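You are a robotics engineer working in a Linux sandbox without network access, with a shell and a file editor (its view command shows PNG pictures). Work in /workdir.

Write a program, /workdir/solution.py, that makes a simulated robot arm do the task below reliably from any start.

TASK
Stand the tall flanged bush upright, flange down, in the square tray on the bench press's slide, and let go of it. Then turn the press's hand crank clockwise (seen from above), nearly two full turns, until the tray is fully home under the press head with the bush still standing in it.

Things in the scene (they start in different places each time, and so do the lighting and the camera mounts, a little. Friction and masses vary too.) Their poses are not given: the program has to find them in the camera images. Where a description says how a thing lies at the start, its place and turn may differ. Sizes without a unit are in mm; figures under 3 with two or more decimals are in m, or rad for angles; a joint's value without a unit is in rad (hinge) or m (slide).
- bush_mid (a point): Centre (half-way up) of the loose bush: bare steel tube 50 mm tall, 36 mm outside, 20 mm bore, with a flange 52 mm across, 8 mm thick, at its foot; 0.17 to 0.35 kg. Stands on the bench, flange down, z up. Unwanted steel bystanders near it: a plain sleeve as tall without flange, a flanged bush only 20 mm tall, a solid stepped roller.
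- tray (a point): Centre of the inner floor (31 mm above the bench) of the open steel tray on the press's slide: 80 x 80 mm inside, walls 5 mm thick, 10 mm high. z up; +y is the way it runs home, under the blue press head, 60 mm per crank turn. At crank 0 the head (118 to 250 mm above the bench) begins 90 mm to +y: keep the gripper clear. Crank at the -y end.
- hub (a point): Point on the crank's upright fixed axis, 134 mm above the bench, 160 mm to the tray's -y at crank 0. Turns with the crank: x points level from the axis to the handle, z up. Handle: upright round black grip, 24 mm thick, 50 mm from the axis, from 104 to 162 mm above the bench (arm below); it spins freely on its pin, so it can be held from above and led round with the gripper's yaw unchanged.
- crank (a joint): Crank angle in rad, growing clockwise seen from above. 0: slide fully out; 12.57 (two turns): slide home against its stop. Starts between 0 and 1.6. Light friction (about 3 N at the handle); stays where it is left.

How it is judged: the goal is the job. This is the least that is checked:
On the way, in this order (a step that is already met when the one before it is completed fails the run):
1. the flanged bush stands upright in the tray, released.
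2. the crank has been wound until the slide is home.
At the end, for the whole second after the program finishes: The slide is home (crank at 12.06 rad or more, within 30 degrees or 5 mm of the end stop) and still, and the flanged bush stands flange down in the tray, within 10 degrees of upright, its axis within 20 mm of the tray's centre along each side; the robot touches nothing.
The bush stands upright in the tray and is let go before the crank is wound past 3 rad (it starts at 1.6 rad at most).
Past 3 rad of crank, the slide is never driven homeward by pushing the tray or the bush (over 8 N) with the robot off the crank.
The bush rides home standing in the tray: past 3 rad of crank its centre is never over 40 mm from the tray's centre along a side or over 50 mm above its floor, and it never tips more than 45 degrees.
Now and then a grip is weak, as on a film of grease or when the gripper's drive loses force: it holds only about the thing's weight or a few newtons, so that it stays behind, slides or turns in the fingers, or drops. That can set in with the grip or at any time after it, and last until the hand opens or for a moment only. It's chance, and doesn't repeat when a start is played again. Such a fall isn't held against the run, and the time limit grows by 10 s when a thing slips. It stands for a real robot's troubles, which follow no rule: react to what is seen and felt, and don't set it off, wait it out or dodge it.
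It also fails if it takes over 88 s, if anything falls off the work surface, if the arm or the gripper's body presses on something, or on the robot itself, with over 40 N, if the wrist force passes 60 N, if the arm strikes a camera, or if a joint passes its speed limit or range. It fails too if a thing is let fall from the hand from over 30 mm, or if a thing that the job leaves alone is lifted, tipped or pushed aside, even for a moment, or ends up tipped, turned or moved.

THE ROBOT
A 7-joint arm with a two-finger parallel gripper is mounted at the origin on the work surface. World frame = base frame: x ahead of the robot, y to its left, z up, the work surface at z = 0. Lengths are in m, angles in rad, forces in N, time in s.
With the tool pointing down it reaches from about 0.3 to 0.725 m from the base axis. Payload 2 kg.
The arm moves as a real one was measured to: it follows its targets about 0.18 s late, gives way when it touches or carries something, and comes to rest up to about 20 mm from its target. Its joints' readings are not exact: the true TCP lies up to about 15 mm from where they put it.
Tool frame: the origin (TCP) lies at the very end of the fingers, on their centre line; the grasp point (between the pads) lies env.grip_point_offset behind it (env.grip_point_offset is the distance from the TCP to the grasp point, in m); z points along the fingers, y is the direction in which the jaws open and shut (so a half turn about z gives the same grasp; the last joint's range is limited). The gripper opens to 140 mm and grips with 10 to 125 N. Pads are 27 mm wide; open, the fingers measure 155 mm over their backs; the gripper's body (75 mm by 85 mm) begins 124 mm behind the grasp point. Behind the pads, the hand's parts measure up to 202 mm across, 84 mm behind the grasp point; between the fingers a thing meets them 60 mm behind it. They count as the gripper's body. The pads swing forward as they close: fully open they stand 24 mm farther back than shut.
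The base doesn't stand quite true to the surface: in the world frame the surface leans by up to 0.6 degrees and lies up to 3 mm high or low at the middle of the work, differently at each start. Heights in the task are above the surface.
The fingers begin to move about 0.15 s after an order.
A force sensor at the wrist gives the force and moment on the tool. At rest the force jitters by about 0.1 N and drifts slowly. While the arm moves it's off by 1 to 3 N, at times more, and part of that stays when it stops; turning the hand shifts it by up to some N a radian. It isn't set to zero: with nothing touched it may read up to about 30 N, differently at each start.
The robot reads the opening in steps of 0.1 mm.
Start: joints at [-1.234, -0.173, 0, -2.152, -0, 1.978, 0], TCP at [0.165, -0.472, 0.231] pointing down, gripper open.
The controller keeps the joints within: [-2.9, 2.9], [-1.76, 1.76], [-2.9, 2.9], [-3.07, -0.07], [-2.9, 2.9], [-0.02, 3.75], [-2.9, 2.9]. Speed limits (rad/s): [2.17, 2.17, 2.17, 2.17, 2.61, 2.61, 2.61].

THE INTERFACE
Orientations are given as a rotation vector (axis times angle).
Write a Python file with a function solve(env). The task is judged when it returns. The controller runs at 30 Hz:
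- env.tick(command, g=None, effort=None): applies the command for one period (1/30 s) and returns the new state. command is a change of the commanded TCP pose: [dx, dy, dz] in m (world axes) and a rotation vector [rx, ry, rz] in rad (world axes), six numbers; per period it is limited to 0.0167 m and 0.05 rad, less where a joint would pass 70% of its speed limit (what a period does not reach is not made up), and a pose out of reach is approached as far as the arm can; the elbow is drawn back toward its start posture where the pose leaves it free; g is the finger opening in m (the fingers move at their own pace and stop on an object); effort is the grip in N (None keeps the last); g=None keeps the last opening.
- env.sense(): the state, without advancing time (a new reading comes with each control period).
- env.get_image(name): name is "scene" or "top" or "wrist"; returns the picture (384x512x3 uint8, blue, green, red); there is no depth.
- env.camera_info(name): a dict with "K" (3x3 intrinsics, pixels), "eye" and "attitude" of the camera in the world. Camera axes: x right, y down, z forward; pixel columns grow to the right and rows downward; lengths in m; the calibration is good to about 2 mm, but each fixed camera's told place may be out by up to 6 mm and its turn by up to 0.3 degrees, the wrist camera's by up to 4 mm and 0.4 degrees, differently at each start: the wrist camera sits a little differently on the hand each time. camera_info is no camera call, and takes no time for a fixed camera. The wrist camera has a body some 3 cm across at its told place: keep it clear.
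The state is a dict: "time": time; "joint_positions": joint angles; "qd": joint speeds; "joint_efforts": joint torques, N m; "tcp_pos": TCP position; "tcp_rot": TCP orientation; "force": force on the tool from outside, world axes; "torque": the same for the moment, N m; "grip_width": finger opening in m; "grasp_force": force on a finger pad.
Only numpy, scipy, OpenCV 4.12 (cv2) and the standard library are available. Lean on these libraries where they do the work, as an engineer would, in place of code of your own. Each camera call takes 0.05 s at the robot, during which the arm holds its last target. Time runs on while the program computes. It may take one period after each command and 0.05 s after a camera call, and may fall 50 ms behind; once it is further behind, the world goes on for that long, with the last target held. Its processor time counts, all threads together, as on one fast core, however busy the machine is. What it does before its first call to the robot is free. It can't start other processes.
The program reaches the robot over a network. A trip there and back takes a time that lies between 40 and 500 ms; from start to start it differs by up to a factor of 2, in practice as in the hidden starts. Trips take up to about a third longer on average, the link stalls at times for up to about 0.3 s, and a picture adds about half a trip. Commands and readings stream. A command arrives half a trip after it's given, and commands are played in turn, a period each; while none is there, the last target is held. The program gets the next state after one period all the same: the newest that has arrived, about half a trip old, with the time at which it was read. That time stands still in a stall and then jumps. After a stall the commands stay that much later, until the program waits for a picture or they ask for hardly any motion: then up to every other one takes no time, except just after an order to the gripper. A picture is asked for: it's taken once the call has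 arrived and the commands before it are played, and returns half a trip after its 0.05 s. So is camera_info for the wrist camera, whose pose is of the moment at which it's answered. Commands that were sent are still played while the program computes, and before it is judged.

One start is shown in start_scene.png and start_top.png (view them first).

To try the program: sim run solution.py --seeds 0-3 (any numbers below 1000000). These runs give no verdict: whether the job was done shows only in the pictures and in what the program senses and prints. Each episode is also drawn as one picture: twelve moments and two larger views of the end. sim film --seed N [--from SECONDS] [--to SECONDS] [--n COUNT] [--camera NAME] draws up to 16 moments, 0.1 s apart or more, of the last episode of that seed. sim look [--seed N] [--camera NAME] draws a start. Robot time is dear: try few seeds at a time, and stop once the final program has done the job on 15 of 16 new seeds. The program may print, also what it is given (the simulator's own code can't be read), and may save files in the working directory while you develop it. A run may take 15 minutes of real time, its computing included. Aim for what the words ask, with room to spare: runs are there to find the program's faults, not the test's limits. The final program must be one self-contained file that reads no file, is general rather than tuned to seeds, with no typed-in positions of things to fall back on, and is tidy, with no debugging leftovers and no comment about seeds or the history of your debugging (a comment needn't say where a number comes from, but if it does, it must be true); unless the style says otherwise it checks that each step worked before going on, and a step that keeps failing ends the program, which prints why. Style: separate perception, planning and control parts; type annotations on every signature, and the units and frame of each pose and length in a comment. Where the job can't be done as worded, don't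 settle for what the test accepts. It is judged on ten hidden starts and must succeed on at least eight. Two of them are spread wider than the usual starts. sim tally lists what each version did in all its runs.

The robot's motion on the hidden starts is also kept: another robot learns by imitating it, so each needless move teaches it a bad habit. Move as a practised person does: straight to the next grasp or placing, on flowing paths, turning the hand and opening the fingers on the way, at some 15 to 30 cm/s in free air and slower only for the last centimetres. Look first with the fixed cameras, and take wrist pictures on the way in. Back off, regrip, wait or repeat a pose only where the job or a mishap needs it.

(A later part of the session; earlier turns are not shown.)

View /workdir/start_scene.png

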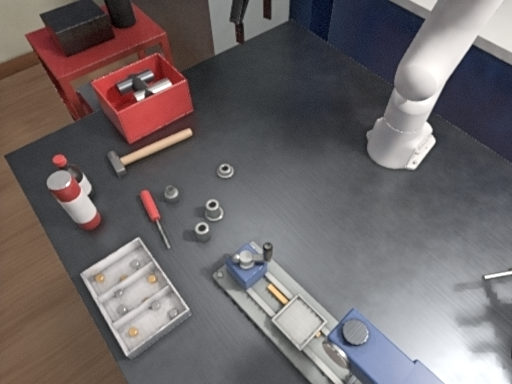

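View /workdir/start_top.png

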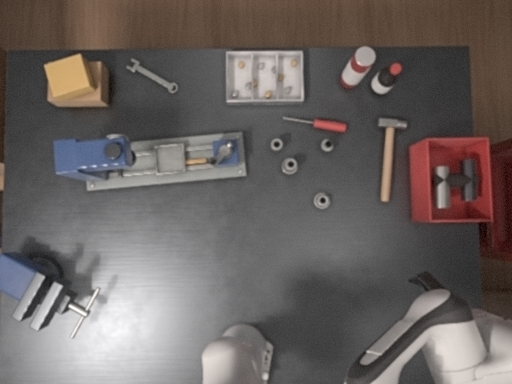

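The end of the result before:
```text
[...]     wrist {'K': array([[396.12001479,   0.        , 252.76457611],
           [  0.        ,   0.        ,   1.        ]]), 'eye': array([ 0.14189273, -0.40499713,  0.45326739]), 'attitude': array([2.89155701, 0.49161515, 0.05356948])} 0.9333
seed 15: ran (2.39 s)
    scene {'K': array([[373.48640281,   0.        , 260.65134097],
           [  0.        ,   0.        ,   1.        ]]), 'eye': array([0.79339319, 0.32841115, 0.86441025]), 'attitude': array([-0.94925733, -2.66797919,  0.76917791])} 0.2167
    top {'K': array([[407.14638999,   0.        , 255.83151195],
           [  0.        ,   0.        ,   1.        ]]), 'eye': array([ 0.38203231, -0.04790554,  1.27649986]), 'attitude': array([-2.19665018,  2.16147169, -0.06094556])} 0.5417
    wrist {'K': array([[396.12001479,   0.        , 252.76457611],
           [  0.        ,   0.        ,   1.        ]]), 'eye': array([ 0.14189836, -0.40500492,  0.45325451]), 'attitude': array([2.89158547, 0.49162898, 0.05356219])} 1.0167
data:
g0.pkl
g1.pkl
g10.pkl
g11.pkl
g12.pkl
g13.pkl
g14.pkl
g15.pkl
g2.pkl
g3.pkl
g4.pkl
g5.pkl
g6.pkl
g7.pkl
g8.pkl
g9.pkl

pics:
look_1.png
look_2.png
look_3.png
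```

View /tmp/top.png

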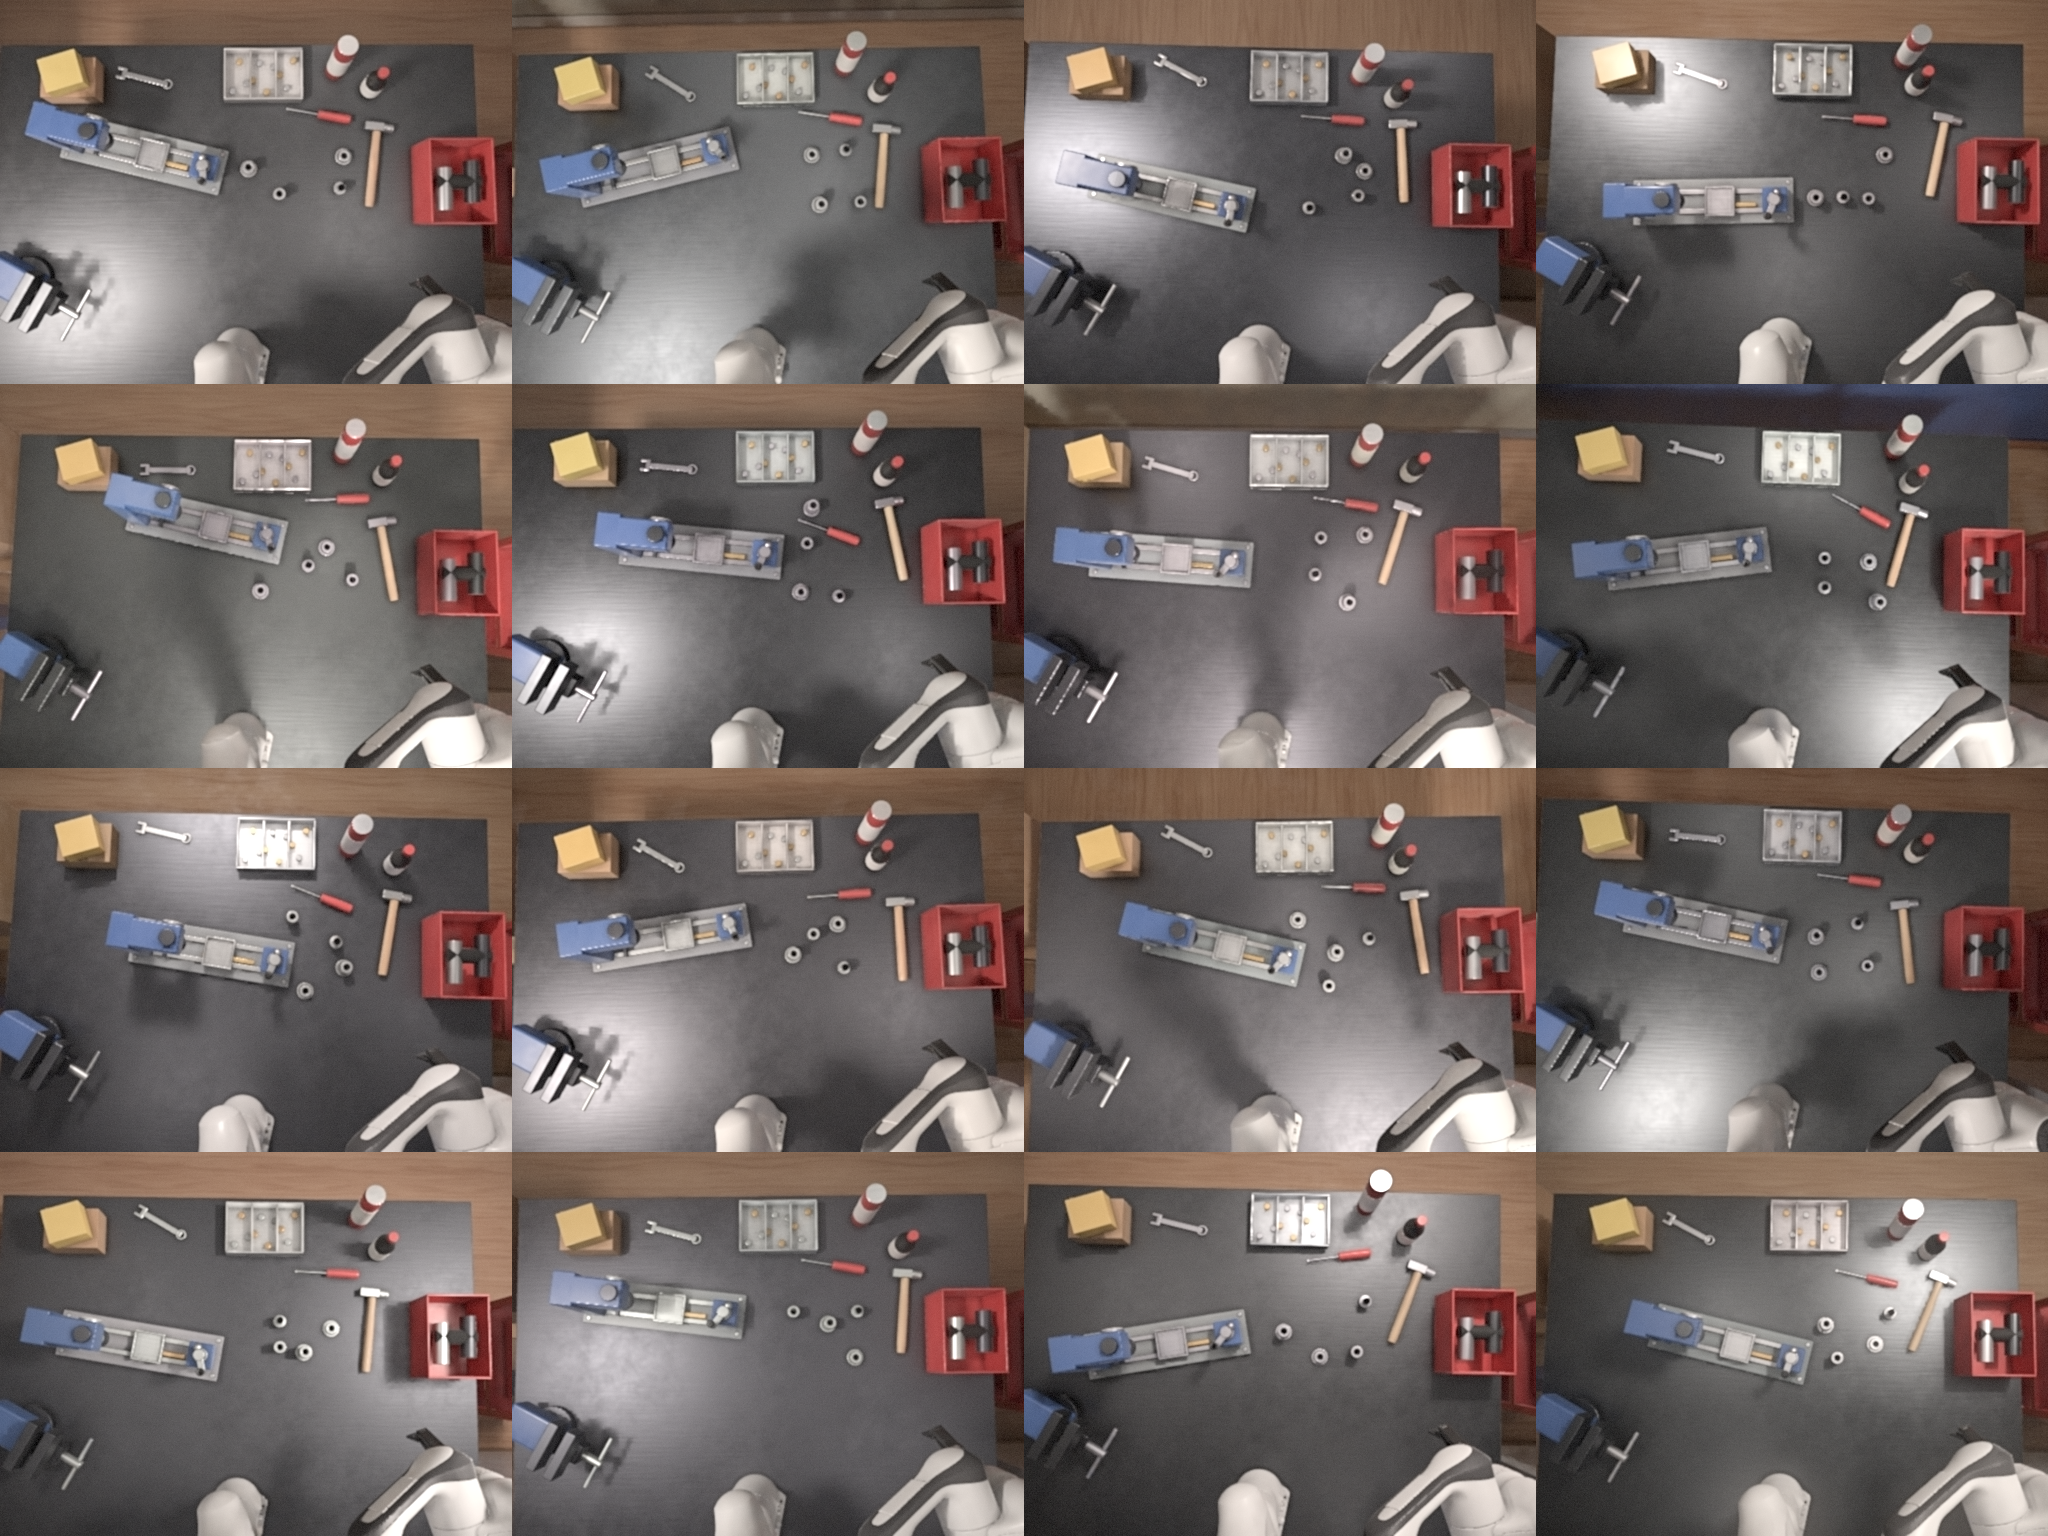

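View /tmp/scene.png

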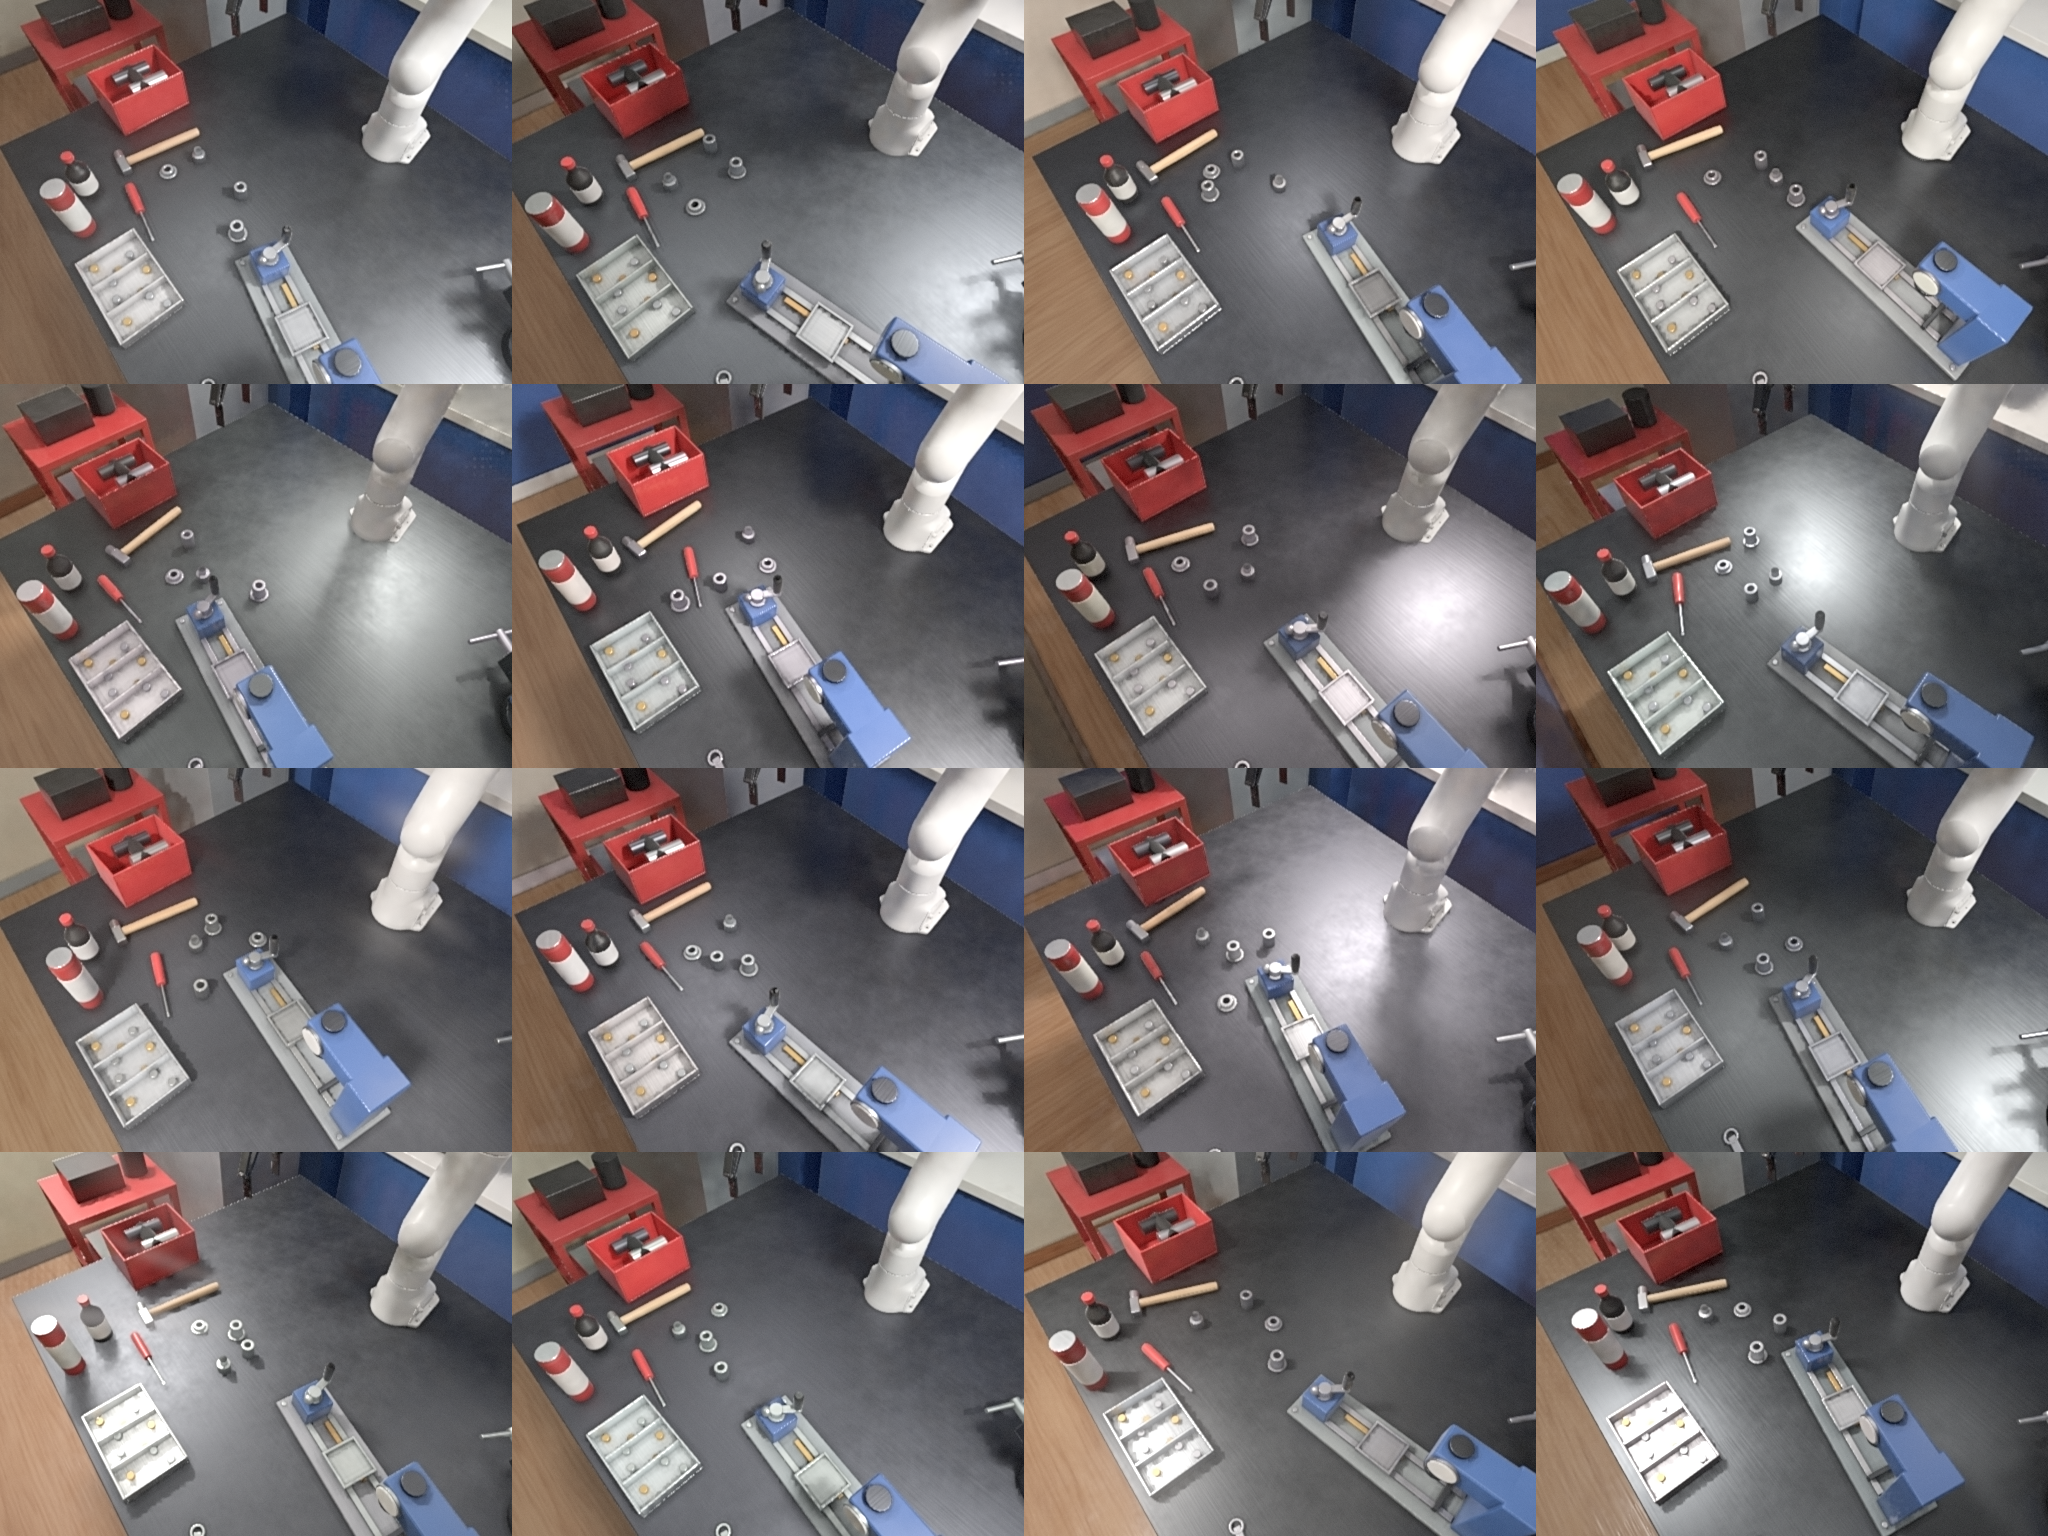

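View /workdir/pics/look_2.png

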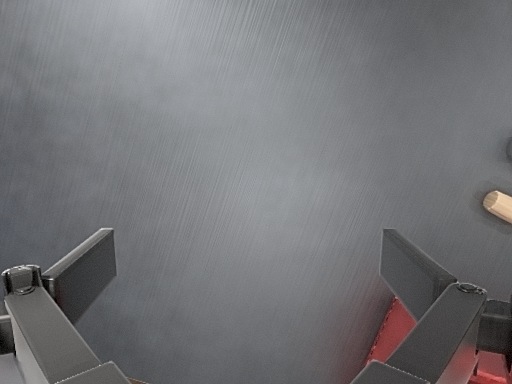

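```bash
cd /workdir; cat > dev/lib.py <<'E'
import numpy as np, pickle, cv2
from scipy.spatial.transform import Rotation as R
def load(n): return pickle.load(open(f'/workdir/data/{n}.pkl','rb'))
def proj(c,P):
    Q=(np.asarray(P,float)-c['eye'])@R.from_rotvec(c['attitude']).as_matrix()
    q=Q@c['K'].T; return q[...,:2]/q[...,2:]
def back(c,uv,z):
    d=R.from_rotvec(c['attitude']).apply(np.linalg.solve(c['K'],[uv[0],uv[1],1.]))
    return c['eye']+d*(z-c['eye'][2])/d[2]
E
python3 - <<'E'
import sys; sys.path.insert(0,'dev')
from lib import *
d=load('g0'); c=d['top'][1]
print(back(c,(203,165),.1),back(c,(152,154),.04),back(c,(249,167),.05))
s=d['s'];w=d['wrist'][1]
Rt=R.from_rotvec(s['tcp_rot']); print(Rt.inv().apply(w['eye']-s['tcp_pos']),(Rt.inv()*R.from_rotvec(w['attitude'])).as_matrix())
E
cat > dev/id1.py <<'E'
import numpy as np, pickle
from scipy.spatial.transform import Rotation as R
def down(y): return R.from_euler('z',y)*R.from_euler('x',np.pi)
def solve(env):
    s=env.sense(); p=s['tcp_pos'].copy(); r=R.from_rotvec(s['tcp_rot']); log=[]; pics=[]
    def tick(pn,rn,g=None):
        nonlocal p,r
        s=env.tick(np.r_[pn-p,(rn*r.inv()).as_rotvec()],g); p=pn; r=rn
        log.append((p.copy(),r.as_rotvec(),s))
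    def move(q,y,T,g=None,hold=30):
        p0,r0=p,r; dr=(down(y)*r0.inv()).as_rotvec(); n=int(T*30)
        for i in range(1,n+1):
            u=i/n; u=u**3*(10-15*u+6*u*u)
            tick(p0+(np.array(q)-p0)*u,R.from_rotvec(dr*u)*r0,g)
        for i in range(hold): tick(p,r)
    def pic(n='wrist'):
        t0=env.sense(); im=env.get_image(n); s=env.sense(); pics.append((n,im,env.camera_info(n),s,t0,env.sense()))
    pic('top');pic('scene');pic()
    move((.47,-.04,.22),.6,3,.07); pic()
    move((.47,-.04,.10),.6,1.); pic()
    move((.47,-.04,.22),.6,1.,hold=0)
    move((.48,.09,.22),1.35,1.5); pic()
    move((.51,.22,.22),1.35,1.,.036); pic()
    move((.51,.22,.12),1.35,1.); pic(); pic('top'); pic('scene')
    move((.51,.20,.22),1.35,1.,hold=0)
    move((.48,.09,.22),0,1.5,0.14); pic()
    move((.40,.09,.20),0,1.,.07); pic()
    move((.40,.09,.20),1.35,1.5,hold=10)
    c=p+np.array([.05,0,0])
    for i in range(1,181):
        a=np.pi-4*np.pi*(i/180-np.sin(2*np.pi*i/180)/(2*np.pi))
        tick(c+.05*np.array([np.cos(a),np.sin(a),0]),r)
    for i in range(20): tick(p,r,0)
    pic()
    pickle.dump((log,pics),open('/workdir/data/id1.pkl','wb'))
E
```

```text
[0.55517    0.09424803 0.1       ] [0.59813203 0.25618135 0.04      ] [ 0.5550366  -0.03631613  0.05      ]
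[-7.18080350e-02 -7.54728532e-05 -2.24461145e-01] [[-1.16429869e-04  9.76621488e-01  2.14966171e-01]
 [-9.99999495e-01  1.00884716e-04 -9.99952648e-04]
 [-9.98262044e-04 -2.14966179e-01  9.76620983e-01]]
```

```bash
cd /workdir; sed -i 's/(.47,-.04,/(.555,-.036,/g; s/(.48,.09,/(.555,.094,/g; s/(.51,.22,/(.598,.256,/g; s/(.51,.20,/(.59,.23,/; s/1\.35/1.31/g; s/(.40,.09,/(.50,.09,/g' dev/id1.py; sim run dev/id1.py --seeds 0; python3 - <<'E'
import sys; sys.path.insert(0,'dev')
from lib import *
log,pics=load('id1')
ims=[p[1] for p in pics]
for p in pics: print(p[0],p[4]['time'],p[3]['time'],p[5]['time'],p[3]['tcp_pos'].round(4),p[3]['grip_width'],p[3]['force'].round(1))
ims=ims[3:]
while len(ims)%3: ims.append(ims[0]*0)
cv2.imwrite('/tmp/a.png',np.vstack([np.hstack(ims[i:i+3]) for i in range(0,len(ims),3)]))
for i in range(0,len(log),6):
    p,r,s=log[i]; print(i,round(s['time'],3),(p*1e3).round(1),((s['tcp_pos']-p)*1e3).round(1),np.degrees((R.from_rotvec(s['tcp_rot'])*R.from_rotvec(r).inv()).as_rotvec()).round(2),s['force'].round(1),round(s['grip_width'],4))
E
```

View /tmp/a.png

```text
seed 0: ran (33.01 s)
  peaks (forces smoothed over 0.04 s; joint_speed as a share of its limit): {'wrist_N': 2.09, 'joint_speed': 0.58}
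seed 0 drawn, picture: /workdir/pics/film_17_0.png
1 run
top 0.0 0.1417 0.1417 [ 0.1651 -0.4716  0.2284] 0.140049 [  7.6  14.5 -24.1]
scene 0.1417 0.3667 0.3667 [ 0.1651 -0.4716  0.2284] 0.140049 [  7.4  14.4 -24.2]
wrist 0.3667 0.5667 0.675 [ 0.1651 -0.4716  0.2284] 0.140049 [  7.3  14.3 -24.3]
wrist 4.6917 4.9333 5.0333 [ 0.5531 -0.0328  0.2173] 0.069958 [  6.   13.6 -24.3]
wrist 7.025 7.25 7.35 [ 0.5533 -0.0342  0.0963] 0.069958 [  6.   13.6 -24.4]
wrist 10.8583 11.1083 11.2083 [0.5565 0.0918 0.2166] 0.069958 [  6.3  12.8 -24.2]
wrist 13.2083 13.4 13.5417 [0.5999 0.2564 0.216 ] 0.036043 [  6.4  12.8 -24.2]
wrist 15.525 15.7417 15.8583 [0.5976 0.2531 0.1165] 0.036043 [  6.7  12.7 -24.2]
top 15.8583 16.05 16.05 [0.5977 0.253  0.1165] 0.036043 [  6.3  12.7 -24.2]
scene 16.05 16.25 16.25 [0.5977 0.253  0.1165] 0.036043 [  6.4  12.8 -24.3]
wrist 19.75 20.0333 20.1333 [0.5578 0.091  0.2182] 0.140049 [  6.4  14.1 -24.2]
wrist 22.1417 22.5417 22.6333 [0.5014 0.0892 0.1989] 0.069958 [  6.5  14.1 -24.3]
wrist 31.1167 31.5583 31.6667 [0.5016 0.0844 0.1981] 0.0 [  6.6  12.6 -23.9]
0 0.708 [ 165.2 -471.6  228.4] [-0. -0. -0.] [-0. -0. -0.] [  7.3  14.3 -24.2] 0.14
6 0.925 [ 166.8 -469.8  228.4] [-1.6 -1.8  0. ] [ 0.    0.   -0.44] [  7.4  14.5 -24.3] 0.14
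12 1.117 [ 174.5 -461.2  228.2] [ -9.3 -10.4   0.2] [ 0.    0.01 -2.52] [  7.2  14.5 -24.6] 0.1072
18 1.308 [ 191.2 -442.5  227.8] [-22.9 -27.9   0.5] [ 0.    0.05 -6.58] [  5.9  14.5 -24.3] 0.0701
24 1.508 [ 217.8 -412.9  227.3] [-37.1 -50.   -1. ] [  0.19   0.3  -11.01] [  7.6  14.4 -24.7] 0.07
30 1.717 [ 253.5 -372.9  226.5] [-50.5 -68.8  -2.3] [  0.3    0.75 -14.88] [  7.3  15.5 -24.5] 0.07
36 1.925 [ 296.5 -324.9  225.6] [-59.3 -81.   -1. ] [  0.24   0.84 -17.9 ] [  8.4  14.6 -24.1] 0.07
42 2.125 [ 343.8 -271.9  224.6] [-65.3 -87.9   0.3] [  0.18   0.75 -20.18] [  5.3  14.6 -23.6] 0.07
48 2.317 [ 392.4 -217.7  223.5] [-70.3 -90.6   1.1] [  0.09   0.71 -21.67] [  5.7  16.5 -21.4] 0.07
54 2.508 [ 438.7 -166.   222.5] [-73.3 -86.9   1.3] [-1.000e-02  8.100e-01 -2.181e+01] [  5.6  12.6 -25.7] 0.07
60 2.717 [ 479.5 -120.4  221.6] [-74.1 -72.9   0.9] [ -0.51   0.77 -19.47] [  7.1  16.9 -26.4] 0.07
66 2.925 [512.3 -83.7 220.9] [-65.2 -56.9   2.2] [ -0.56   0.33 -16.05] [  8.2  13.9 -24.3] 0.07
72 3.117 [535.6 -57.7 220.4] [-52.9 -40.8   1.9] [  0.2    0.17 -12.77] [  7.1  14.5 -24.9] 0.07
78 3.317 [549.1 -42.6 220.1] [-36.4 -24.7   0.3] [ 0.45  0.15 -8.6 ] [  7.7  11.8 -24.5] 0.07
84 3.525 [554.4 -36.7 220. ] [-19.   -9.2  -1.7] [ 0.6   0.03 -4.57] [  7.1  13.8 -25.1] 0.07
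90 3.717 [555. -36. 220.] [-7.5  1.1 -2.9] [ 0.69 -0.09 -2.04] [  6.   13.6 -24.4] 0.07
96 3.917 [555. -36. 220.] [-2.7  4.1 -3.2] [ 0.75 -0.18 -1.09] [  6.3  13.6 -24.7] 0.07
102 4.125 [555. -36. 220.] [-2.   3.2 -2.9] [ 0.77 -0.23 -0.97] [  5.9  13.3 -24.3] 0.07
108 4.317 [555. -36. 220.] [-1.9  3.1 -2.8] [ 0.77 -0.25 -0.95] [  6.   13.7 -24.2] 0.07
114 4.517 [555. -36. 220.] [-1.9  3.2 -2.7] [ 0.77 -0.25 -0.93] [  5.9  13.6 -24.4] 0.07
120 5.042 [555. -36. 220.] [-1.9  3.3 -2.7] [ 0.77 -0.25 -0.92] [  5.8  13.3 -24.3] 0.07
126 5.258 [555.  -36.  209.6] [-1.9  3.3  7.7] [ 0.77 -0.25 -0.92] [  6.   13.4 -24.3] 0.07
132 5.458 [555.  -36.  174.8] [-2.2  3.2 41.2] [ 0.78 -0.12 -0.91] [  5.6  13.2 -23.5] 0.07
138 5.65 [555.  -36.  131.4] [-1.2  3.3 70.4] [ 0.86  0.2  -0.81] [  5.5  13.5 -22. ] 0.07
144 5.858 [555.  -36.  104.3] [ 0.4  2.7 54.3] [ 0.89  0.22 -0.58] [  6.2  12.4 -24.1] 0.07
150 6.067 [555. -36. 100.] [-1.5  2.7 14. ] [ 1.    0.71 -0.31] [  6.   14.3 -24.8] 0.07
156 6.258 [555. -36. 100.] [-2.4  3.  -2.9] [ 1.1   1.08 -0.25] [  5.7  13.  -24.9] 0.07
162 6.467 [555. -36. 100.] [-1.7  2.9 -3.4] [ 1.02  1.   -0.22] [  6.   13.4 -24.1] 0.07
168 6.667 [555. -36. 100.] [-1.7  2.7 -3.5] [ 0.93  1.   -0.2 ] [  6.3  13.4 -24.2] 0.07
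174 6.867 [555. -36. 100.] [-1.7  2.3 -3.6] [ 0.86  1.01 -0.21] [  6.1  13.6 -24. ] 0.07
180 7.4 [555. -36. 100.] [-1.7  1.8 -3.8] [ 0.71  1.02 -0.21] [  6.1  13.6 -24.1] 0.07
186 7.592 [555.  -36.  110.4] [ -1.7   1.7 -14.2] [ 0.7   1.02 -0.21] [  6.1  13.6 -24.2] 0.07
192 7.783 [555.  -36.  145.2] [ -1.2   1.3 -47.7] [ 0.64  0.9  -0.22] [  6.3  14.  -25.1] 0.07
198 7.992 [555.  -36.  188.6] [  4.1   0.2 -73.7] [ 0.39 -0.01 -0.22] [  4.6  12.6 -25.8] 0.07
204 8.2 [555.  -36.  215.7] [  5.2  -1.5 -56.8] [ 0.04 -0.09 -0.24] [  4.9  14.2 -24. ] 0.07
210 8.4 [555. -36. 220.] [  5.2  -2.6 -17.9] [-0.28 -0.59 -0.28] [  6.1  13.  -21.8] 0.07
216 8.592 [555.  -32.2 220. ] [ 5.1 -6.5 -2. ] [-0.39 -0.94 -1.47] [  6.   13.5 -23.7] 0.07
222 8.792 [555.  -16.7 220. ] [  4.6 -21.   -2. ] [-0.35 -0.86 -6.11] [  6.6  13.1 -24.3] 0.07
228 9.0 [555.   10.3 220. ] [  4.9 -38.6  -2.1] [ -0.3   -0.84 -11.45] [  5.9  11.8 -23.3] 0.07
234 9.2 [555.   42.4 220. ] [  5.4 -49.2  -2.1] [ -0.25  -0.83 -14.65] [  6.5  11.4 -24.9] 0.07
240 9.392 [555.   70.8 220. ] [  4.9 -46.9  -2.1] [ -0.2   -0.84 -14.56] [  4.9  12.3 -23.2] 0.07
246 9.6 [555.   88.5 220. ] [  2.4 -30.9  -2.4] [ -0.18  -0.81 -10.21] [  8.2  12.2 -22.1] 0.07
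252 9.783 [555.   93.9 220. ] [  0.5 -16.7  -3. ] [-0.17 -0.76 -5.95] [  6.1  13.3 -24.3] 0.07
258 9.983 [555.  94. 220.] [ 0.8 -5.6 -3.1] [-0.13 -0.79 -2.04] [  5.4  13.5 -24.7] 0.07
264 10.192 [555.  94. 220.] [ 1.3 -2.1 -3.5] [-0.11 -0.78 -0.89] [  6.5  13.3 -24.1] 0.07
270 10.383 [555.  94. 220.] [ 1.4 -2.1 -3.5] [-0.11 -0.77 -0.75] [  6.3  12.7 -24.2] 0.07
276 10.6 [555.  94. 220.] [ 1.5 -2.2 -3.4] [-0.11 -0.78 -0.73] [  6.7  12.8 -24. ] 0.07
282 10.8 [555.  94. 220.] [ 1.5 -2.2 -3.4] [-0.12 -0.78 -0.72] [  6.4  12.7 -24.2] 0.07
288 11.333 [555.8  97.1 220. ] [ 0.7 -5.3 -3.4] [-0.13 -0.78 -0.72] [  6.4  12.7 -24.2] 0.07
294 11.533 [564. 128. 220.] [ -7.4 -35.7  -3.3] [-0.13 -0.79 -0.67] [  6.2  12.1 -24.4] 0.0519
300 11.725 [579.2 185.1 220. ] [-20.  -81.7  -2.3] [-0.04 -0.87  0.27] [  6.4  10.2 -23.1] 0.036
306 11.942 [592.8 236.3 220. ] [-23.8 -83.1   0.1] [ 0.49 -0.99  0.7 ] [  8.1  11.  -24.5] 0.036
312 12.125 [597.9 255.6 220. ] [-18.9 -43.4   0.2] [ 1.11 -0.8   0.87] [  7.4  12.8 -24.3] 0.036
318 12.333 [598. 256. 220.] [-8.  -2.6 -3.1] [ 1.22 -0.5   1.04] [  6.8  14.8 -23.5] 0.036
324 12.525 [598. 256. 220.] [-1.7  5.1 -5.6] [ 1.33 -0.25  1.03] [  6.6  13.7 -24.5] 0.036
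330 12.725 [598. 256. 220.] [ 0.8  2.  -4.3] [ 1.25 -0.27  0.71] [  6.4  12.7 -24. ] 0.036
336 12.942 [598. 256. 220.] [ 1.5  1.3 -3.7] [ 1.12 -0.36  0.65] [  6.5  12.8 -24.3] 0.036
342 13.133 [598. 256. 220.] [ 1.5  1.2 -3.9] [ 0.97 -0.4   0.68] [  6.5  12.9 -24. ] 0.036
348 13.65 [598.  256.  218.1] [ 2.   0.3 -2.1] [ 0.74 -0.49  0.63] [  6.2  13.  -24.2] 0.036
354 13.875 [598. 256. 199.] [ 2.1 -0.  16.9] [ 0.7  -0.51  0.61] [  6.   12.9 -24. ] 0.036
360 14.067 [598.  256.  163.8] [ 1.5 -0.7 48.1] [ 0.49 -0.21  0.59] [  6.7  13.7 -22.4] 0.036
366 14.258 [598.  256.  132.2] [-0.1 -1.3 57.2] [0.21 0.45 0.59] [  6.6  12.2 -24.4] 0.036
372 14.458 [598.  256.  120.3] [-0.  -0.9 29.8] [0.17 0.72 0.58] [  6.4  12.6 -25. ] 0.036
378 14.667 [598. 256. 120.] [-1.2 -1.4  1.1] [0.04 1.09 0.56] [  6.3  12.6 -25.2] 0.036
384 14.867 [598. 256. 120.] [-1.2 -1.8 -3.3] [-0.05  1.11  0.55] [  6.3  12.8 -24.5] 0.036
390 15.067 [598. 256. 120.] [-0.9 -1.9 -3.3] [-0.12  1.04  0.56] [  6.3  12.9 -24. ] 0.036
396 15.275 [598. 256. 120.] [-0.7 -2.2 -3.4] [-0.2   1.    0.56] [  6.4  12.7 -24.2] 0.036
402 15.475 [598. 256. 120.] [-0.5 -2.5 -3.4] [-0.28  0.96  0.55] [  6.3  12.6 -24.2] 0.036
408 16.392 [597.8 255.5 121.9] [-0.1 -2.5 -5.4] [-0.41  0.91  0.55] [  6.4  12.8 -24.1] 0.036
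414 16.583 [596.3 250.5 141. ] [  1.4   2.3 -24.5] [-0.42  0.91  0.54] [  6.4  12.8 -24.2] 0.036
420 16.775 [593.5 241.4 176.2] [  5.   10.8 -58.5] [-0.43  0.79  0.48] [  5.9  13.1 -24.8] 0.036
426 16.975 [591.  233.2 207.8] [ 11.8  15.6 -74. ] [-0.24 -0.18  0.12] [  5.9  13.  -25.4] 0.036
432 17.2 [590.  230.1 219.7] [ 10.3   8.7 -43.6] [-0.38 -0.49 -0.48] [  7.1  11.8 -24.7] 0.036
438 17.392 [589.8 229.2 220. ] [  7.4   2.8 -11.6] [-0.3  -0.84 -0.13] [  6.3  12.5 -23.5] 0.036
444 17.592 [587.3 219.6 220. ] [ 8.5 10.3 -2. ] [-0.28 -1.    5.13] [  6.3  12.9 -24.3] 0.0368
450 17.8 [581.5 196.8 220. ] [14.5 31.1 -2.3] [-0.29 -0.84 17.16] [  6.3  13.2 -23.7] 0.0875
456 17.983 [573.2 164.8 220. ] [24.6 52.5 -3.6] [-0.45 -0.6  28.94] [  4.8  14.7 -23.7] 0.1334
462 18.192 [564.8 132.1 220. ] [28.1 58.8 -5.5] [-0.81  0.16 33.06] [  4.9  11.3 -25.5] 0.14
468 18.375 [558.4 107.3 220. ] [24.9 51.2 -3.7] [-1.    0.8  31.46] [  7.6  14.3 -22.1] 0.14
474 18.575 [555.4  95.6 220. ] [16.7 28.8 -1.3] [-1.01  1.06 21.27] [  4.8  14.  -23.5] 0.14
480 18.775 [555.  94. 220.] [ 8.6  7.3 -0.7] [-0.92  1.    9.74] [  6.5  13.2 -22.8] 0.14
486 18.992 [555.  94. 220.] [ 3.7 -2.3 -1. ] [-0.84  0.96  3.93] [  6.1  13.1 -24.5] 0.14
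492 19.2 [555.  94. 220.] [ 2.8 -2.9 -1.5] [-0.83  0.95  2.98] [  6.2  14.  -24.1] 0.14
498 19.392 [555.  94. 220.] [ 2.8 -3.  -1.8] [-0.82  0.96  2.87] [  6.3  14.2 -24.2] 0.14
504 19.6 [555.  94. 220.] [ 2.8 -3.2 -1.8] [-0.81  0.96  2.85] [  6.4  14.2 -24.2] 0.14
510 20.175 [555.  94. 220.] [ 2.8 -3.  -1.8] [-0.77  0.96  2.84] [  6.6  14.2 -24. ] 0.14
516 20.375 [550.2  93.7 218.3] [ 7.5 -2.6 -0.1] [-0.77  0.96  2.84] [  6.4  14.1 -24.2] 0.14
522 20.583 [534.3  92.5 212.5] [22.7 -1.4  4.9] [-0.75  0.98  2.84] [  7.   14.1 -24.1] 0.0947
528 20.783 [514.4  91.  205.2] [34.9  0.1  7.4] [-0.67  1.1   2.8 ] [  5.8  13.4 -23.7] 0.07
534 20.975 [502.   90.1 200.7] [30.7  0.9  5.2] [-0.52  1.27  2.77] [  7.4  13.1 -24.9] 0.07
540 21.167 [500.  90. 200.] [14.2  0.7  0.7] [-0.35  1.34  2.76] [  6.8  13.8 -24. ] 0.07
546 21.375 [500.  90. 200.] [ 3.  0. -1.] [-0.23  1.24  2.78] [  5.6  14.2 -24. ] 0.07
552 21.567 [500.  90. 200.] [ 1.3 -0.4 -0.9] [-0.2   1.14  2.76] [  6.4  14.4 -24.3] 0.07
558 21.767 [500.  90. 200.] [ 1.4 -0.6 -1.1] [-0.22  1.12  2.74] [  6.5  14.4 -24.2] 0.07
564 21.967 [500.  90. 200.] [ 1.4 -0.7 -1.1] [-0.23  1.12  2.74] [  6.4  14.2 -24.2] 0.07
570 22.667 [500.  90. 200.] [ 1.4 -0.8 -1.1] [-0.26  1.11  2.73] [  6.2  14.1 -24.3] 0.07
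576 22.867 [500.  90. 200.] [ 1.4 -0.8 -1.1] [-0.28  1.11  0.53] [  6.6  14.4 -24.2] 0.07
582 23.058 [500.  90. 200.] [ 1.3 -0.4 -1.1] [-0.38  1.08 -8.37] [  6.   13.8 -23.9] 0.07
588 23.258 [500.  90. 200.] [ 1.2  0.4 -1.1] [ -0.49   1.04 -19.44] [  5.8  13.7 -23.7] 0.07
594 23.467 [500.  90. 200.] [ 1.2  0.4 -1.1] [ -0.55   1.01 -25.18] [  6.   12.5 -24.2] 0.07
600 23.675 [500.  90. 200.] [ 1.4 -0.9 -1.1] [ -0.52   1.02 -24.54] [  3.5  13.8 -24.4] 0.07
606 23.867 [500.  90. 200.] [ 1.7 -2.5 -1.2] [ -0.42   1.07 -18.75] [  6.2  13.2 -24.1] 0.07
612 24.058 [500.  90. 200.] [ 1.7 -2.3 -1.2] [-0.29  1.11 -9.81] [  5.9  13.4 -25.2] 0.07
618 24.058 [500.  90. 200.] [ 1.7 -2.3 -1.2] [-0.29  1.11 -9.87] [  5.9  13.4 -25.2] 0.07
624 24.467 [500.  90. 200.] [ 1.5 -1.3 -1.2] [-0.2   1.13 -1.24] [  6.2  12.5 -23.9] 0.07
630 24.667 [500.   90.2 200. ] [ 1.5 -1.5 -1.2] [-0.2   1.13 -0.88] [  6.2  12.9 -24.1] 0.07
636 24.875 [500.   91.2 200. ] [ 1.5 -2.5 -1.2] [-0.2   1.13 -0.82] [  6.2  12.9 -24.1] 0.07
642 25.067 [500.2  94.  200. ] [ 1.3 -5.4 -1.2] [-0.2   1.13 -0.81] [  6.3  13.  -24. ] 0.07
648 25.275 [500.9  99.4 200. ] [  0.6 -10.6  -1.2] [-0.2   1.13 -0.79] [  6.3  12.7 -23.9] 0.07
654 25.458 [503.2 107.7 200. ] [ -2.  -17.5  -1.2] [-0.22  1.12 -0.62] [  6.2  12.9 -24.3] 0.07
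660 25.675 [509.1 118.7 200. ] [ -8.6 -24.6  -1.1] [-0.27  1.11 -0.17] [  6.1  12.7 -24. ] 0.07
666 25.783 [520.6 130.5 200. ] [-20.6 -33.7  -1.1] [-0.3   1.1   0.15] [  6.4  13.1 -24. ] 0.07
672 26.075 [539.6 138.9 200. ] [-40.  -32.2  -0.9] [-0.39  0.88  1.02] [  6.   12.1 -23.7] 0.07
678 26.275 [564.6 137.8 200. ] [-58.7 -20.8   0.1] [-0.4   0.6   1.12] [  5.2  12.7 -24.1] 0.07
684 26.467 [588.7 121.6 200. ] [-67.8   5.8   0.6] [-0.34  0.2   1.17] [  6.4  12.7 -23.9] 0.07
690 26.675 [600.  91. 200.] [-53.8  43.1   0. ] [-0.23 -0.39  1.15] [  5.7  14.4 -23.9] 0.07
696 26.858 [587.9  57.4 200. ] [-15.7  73.8  -1.5] [-0.18 -0.95  0.3 ] [  4.6  14.  -24.1] 0.07
702 26.917 [554.   40.2 200. ] [25.8 86.3 -2.2] [-0.23 -0.99 -0.01] [  6.5  14.7 -24.7] 0.07
708 27.267 [516.4  52.9 200. ] [85.5 15.9 -5.4] [-0.63 -0.63 -0.48] [  7.7  12.3 -24.5] 0.07
714 27.475 [500.  90. 200.] [ 87.2 -49.8  -7. ] [-0.69  0.2  -0.69] [  6.9  12.5 -24. ] 0.07
720 27.667 [516.4 127.1 200. ] [ 33.4 -87.9  -5.2] [-0.37  1.24 -0.43] [  5.7  11.9 -25.1] 0.07
726 27.858 [554.  139.8 200. ] [-39.6 -76.   -0.2] [-0.24  1.54  0.69] [  5.   11.1 -23.8] 0.07
732 28.067 [587.9 122.6 200. ] [-85.  -14.7   2.7] [-0.44  0.86  1.13] [  5.5  13.6 -23. ] 0.07
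738 28.258 [600.  89. 200.] [-80.9  43.9   3.6] [-0.3   0.17  1.33] [  3.1  13.9 -24.5] 0.07
744 28.417 [588.7  58.4 200. ] [-36.9  77.8   3.3] [ 0.03 -0.58  0.77] [  4.4  13.4 -22.4] 0.07
750 28.417 [564.6  42.2 200. ] [-12.8  94.    3.3] [ 0.03 -0.58  0.77] [  4.4  13.4 -22.4] 0.07
756 28.875 [539.6  41.1 200. ] [62.9 25.9 -7.2] [-0.37 -0.52 -0.59] [  5.   10.9 -24.7] 0.07
762 29.067 [520.6  49.5 200. ] [73.1 -4.5 -6.5] [-0.48 -0.11 -0.67] [  8.   12.  -23.5] 0.07
768 29.258 [509.1  61.3 200. ] [ 59.2 -22.6  -5.2] [-0.4   0.66 -0.7 ] [  5.9  12.2 -23.9] 0.07
774 29.467 [503.2  72.3 200. ] [ 36.1 -31.4  -2.1] [-0.25  1.19 -0.3 ] [  6.1  12.9 -24.1] 0.07
780 29.658 [500.9  80.6 200. ] [ 18.7 -30.7  -0.7] [-0.24  1.48  0.72] [  6.4  12.7 -24.9] 0.07
786 29.867 [500.2  86.  200. ] [  8.1 -23.5  -0.9] [-0.32  1.5   1.09] [  6.1  12.9 -24.5] 0.07
792 30.067 [500.   88.8 200. ] [  3.7 -16.7  -1.5] [-0.4   1.47  1.16] [  6.5  12.6 -24.1] 0.07
798 30.15 [500.   89.8 200. ] [  2.9 -14.9  -1.7] [-0.43  1.46  1.17] [  5.9  12.7 -23.7] 0.07
804 30.467 [500.  90. 200.] [ 1.8 -8.1 -1.9] [-0.46  1.43  1.17] [  6.7  12.7 -24.3] 0.07
810 30.667 [500.  90. 200.] [ 1.7 -6.5 -1.9] [-0.46  1.42  1.17] [  6.5  12.6 -24.1] 0.07
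816 30.875 [500.  90. 200.] [ 1.6 -6.1 -1.9] [-0.46  1.41  1.17] [  6.5  12.7 -24.1] 0.07
822 31.067 [500.  90. 200.] [ 1.6 -6.  -1.9] [-0.46  1.41  1.17] [  6.6  12.6 -24. ] 0.0414
```

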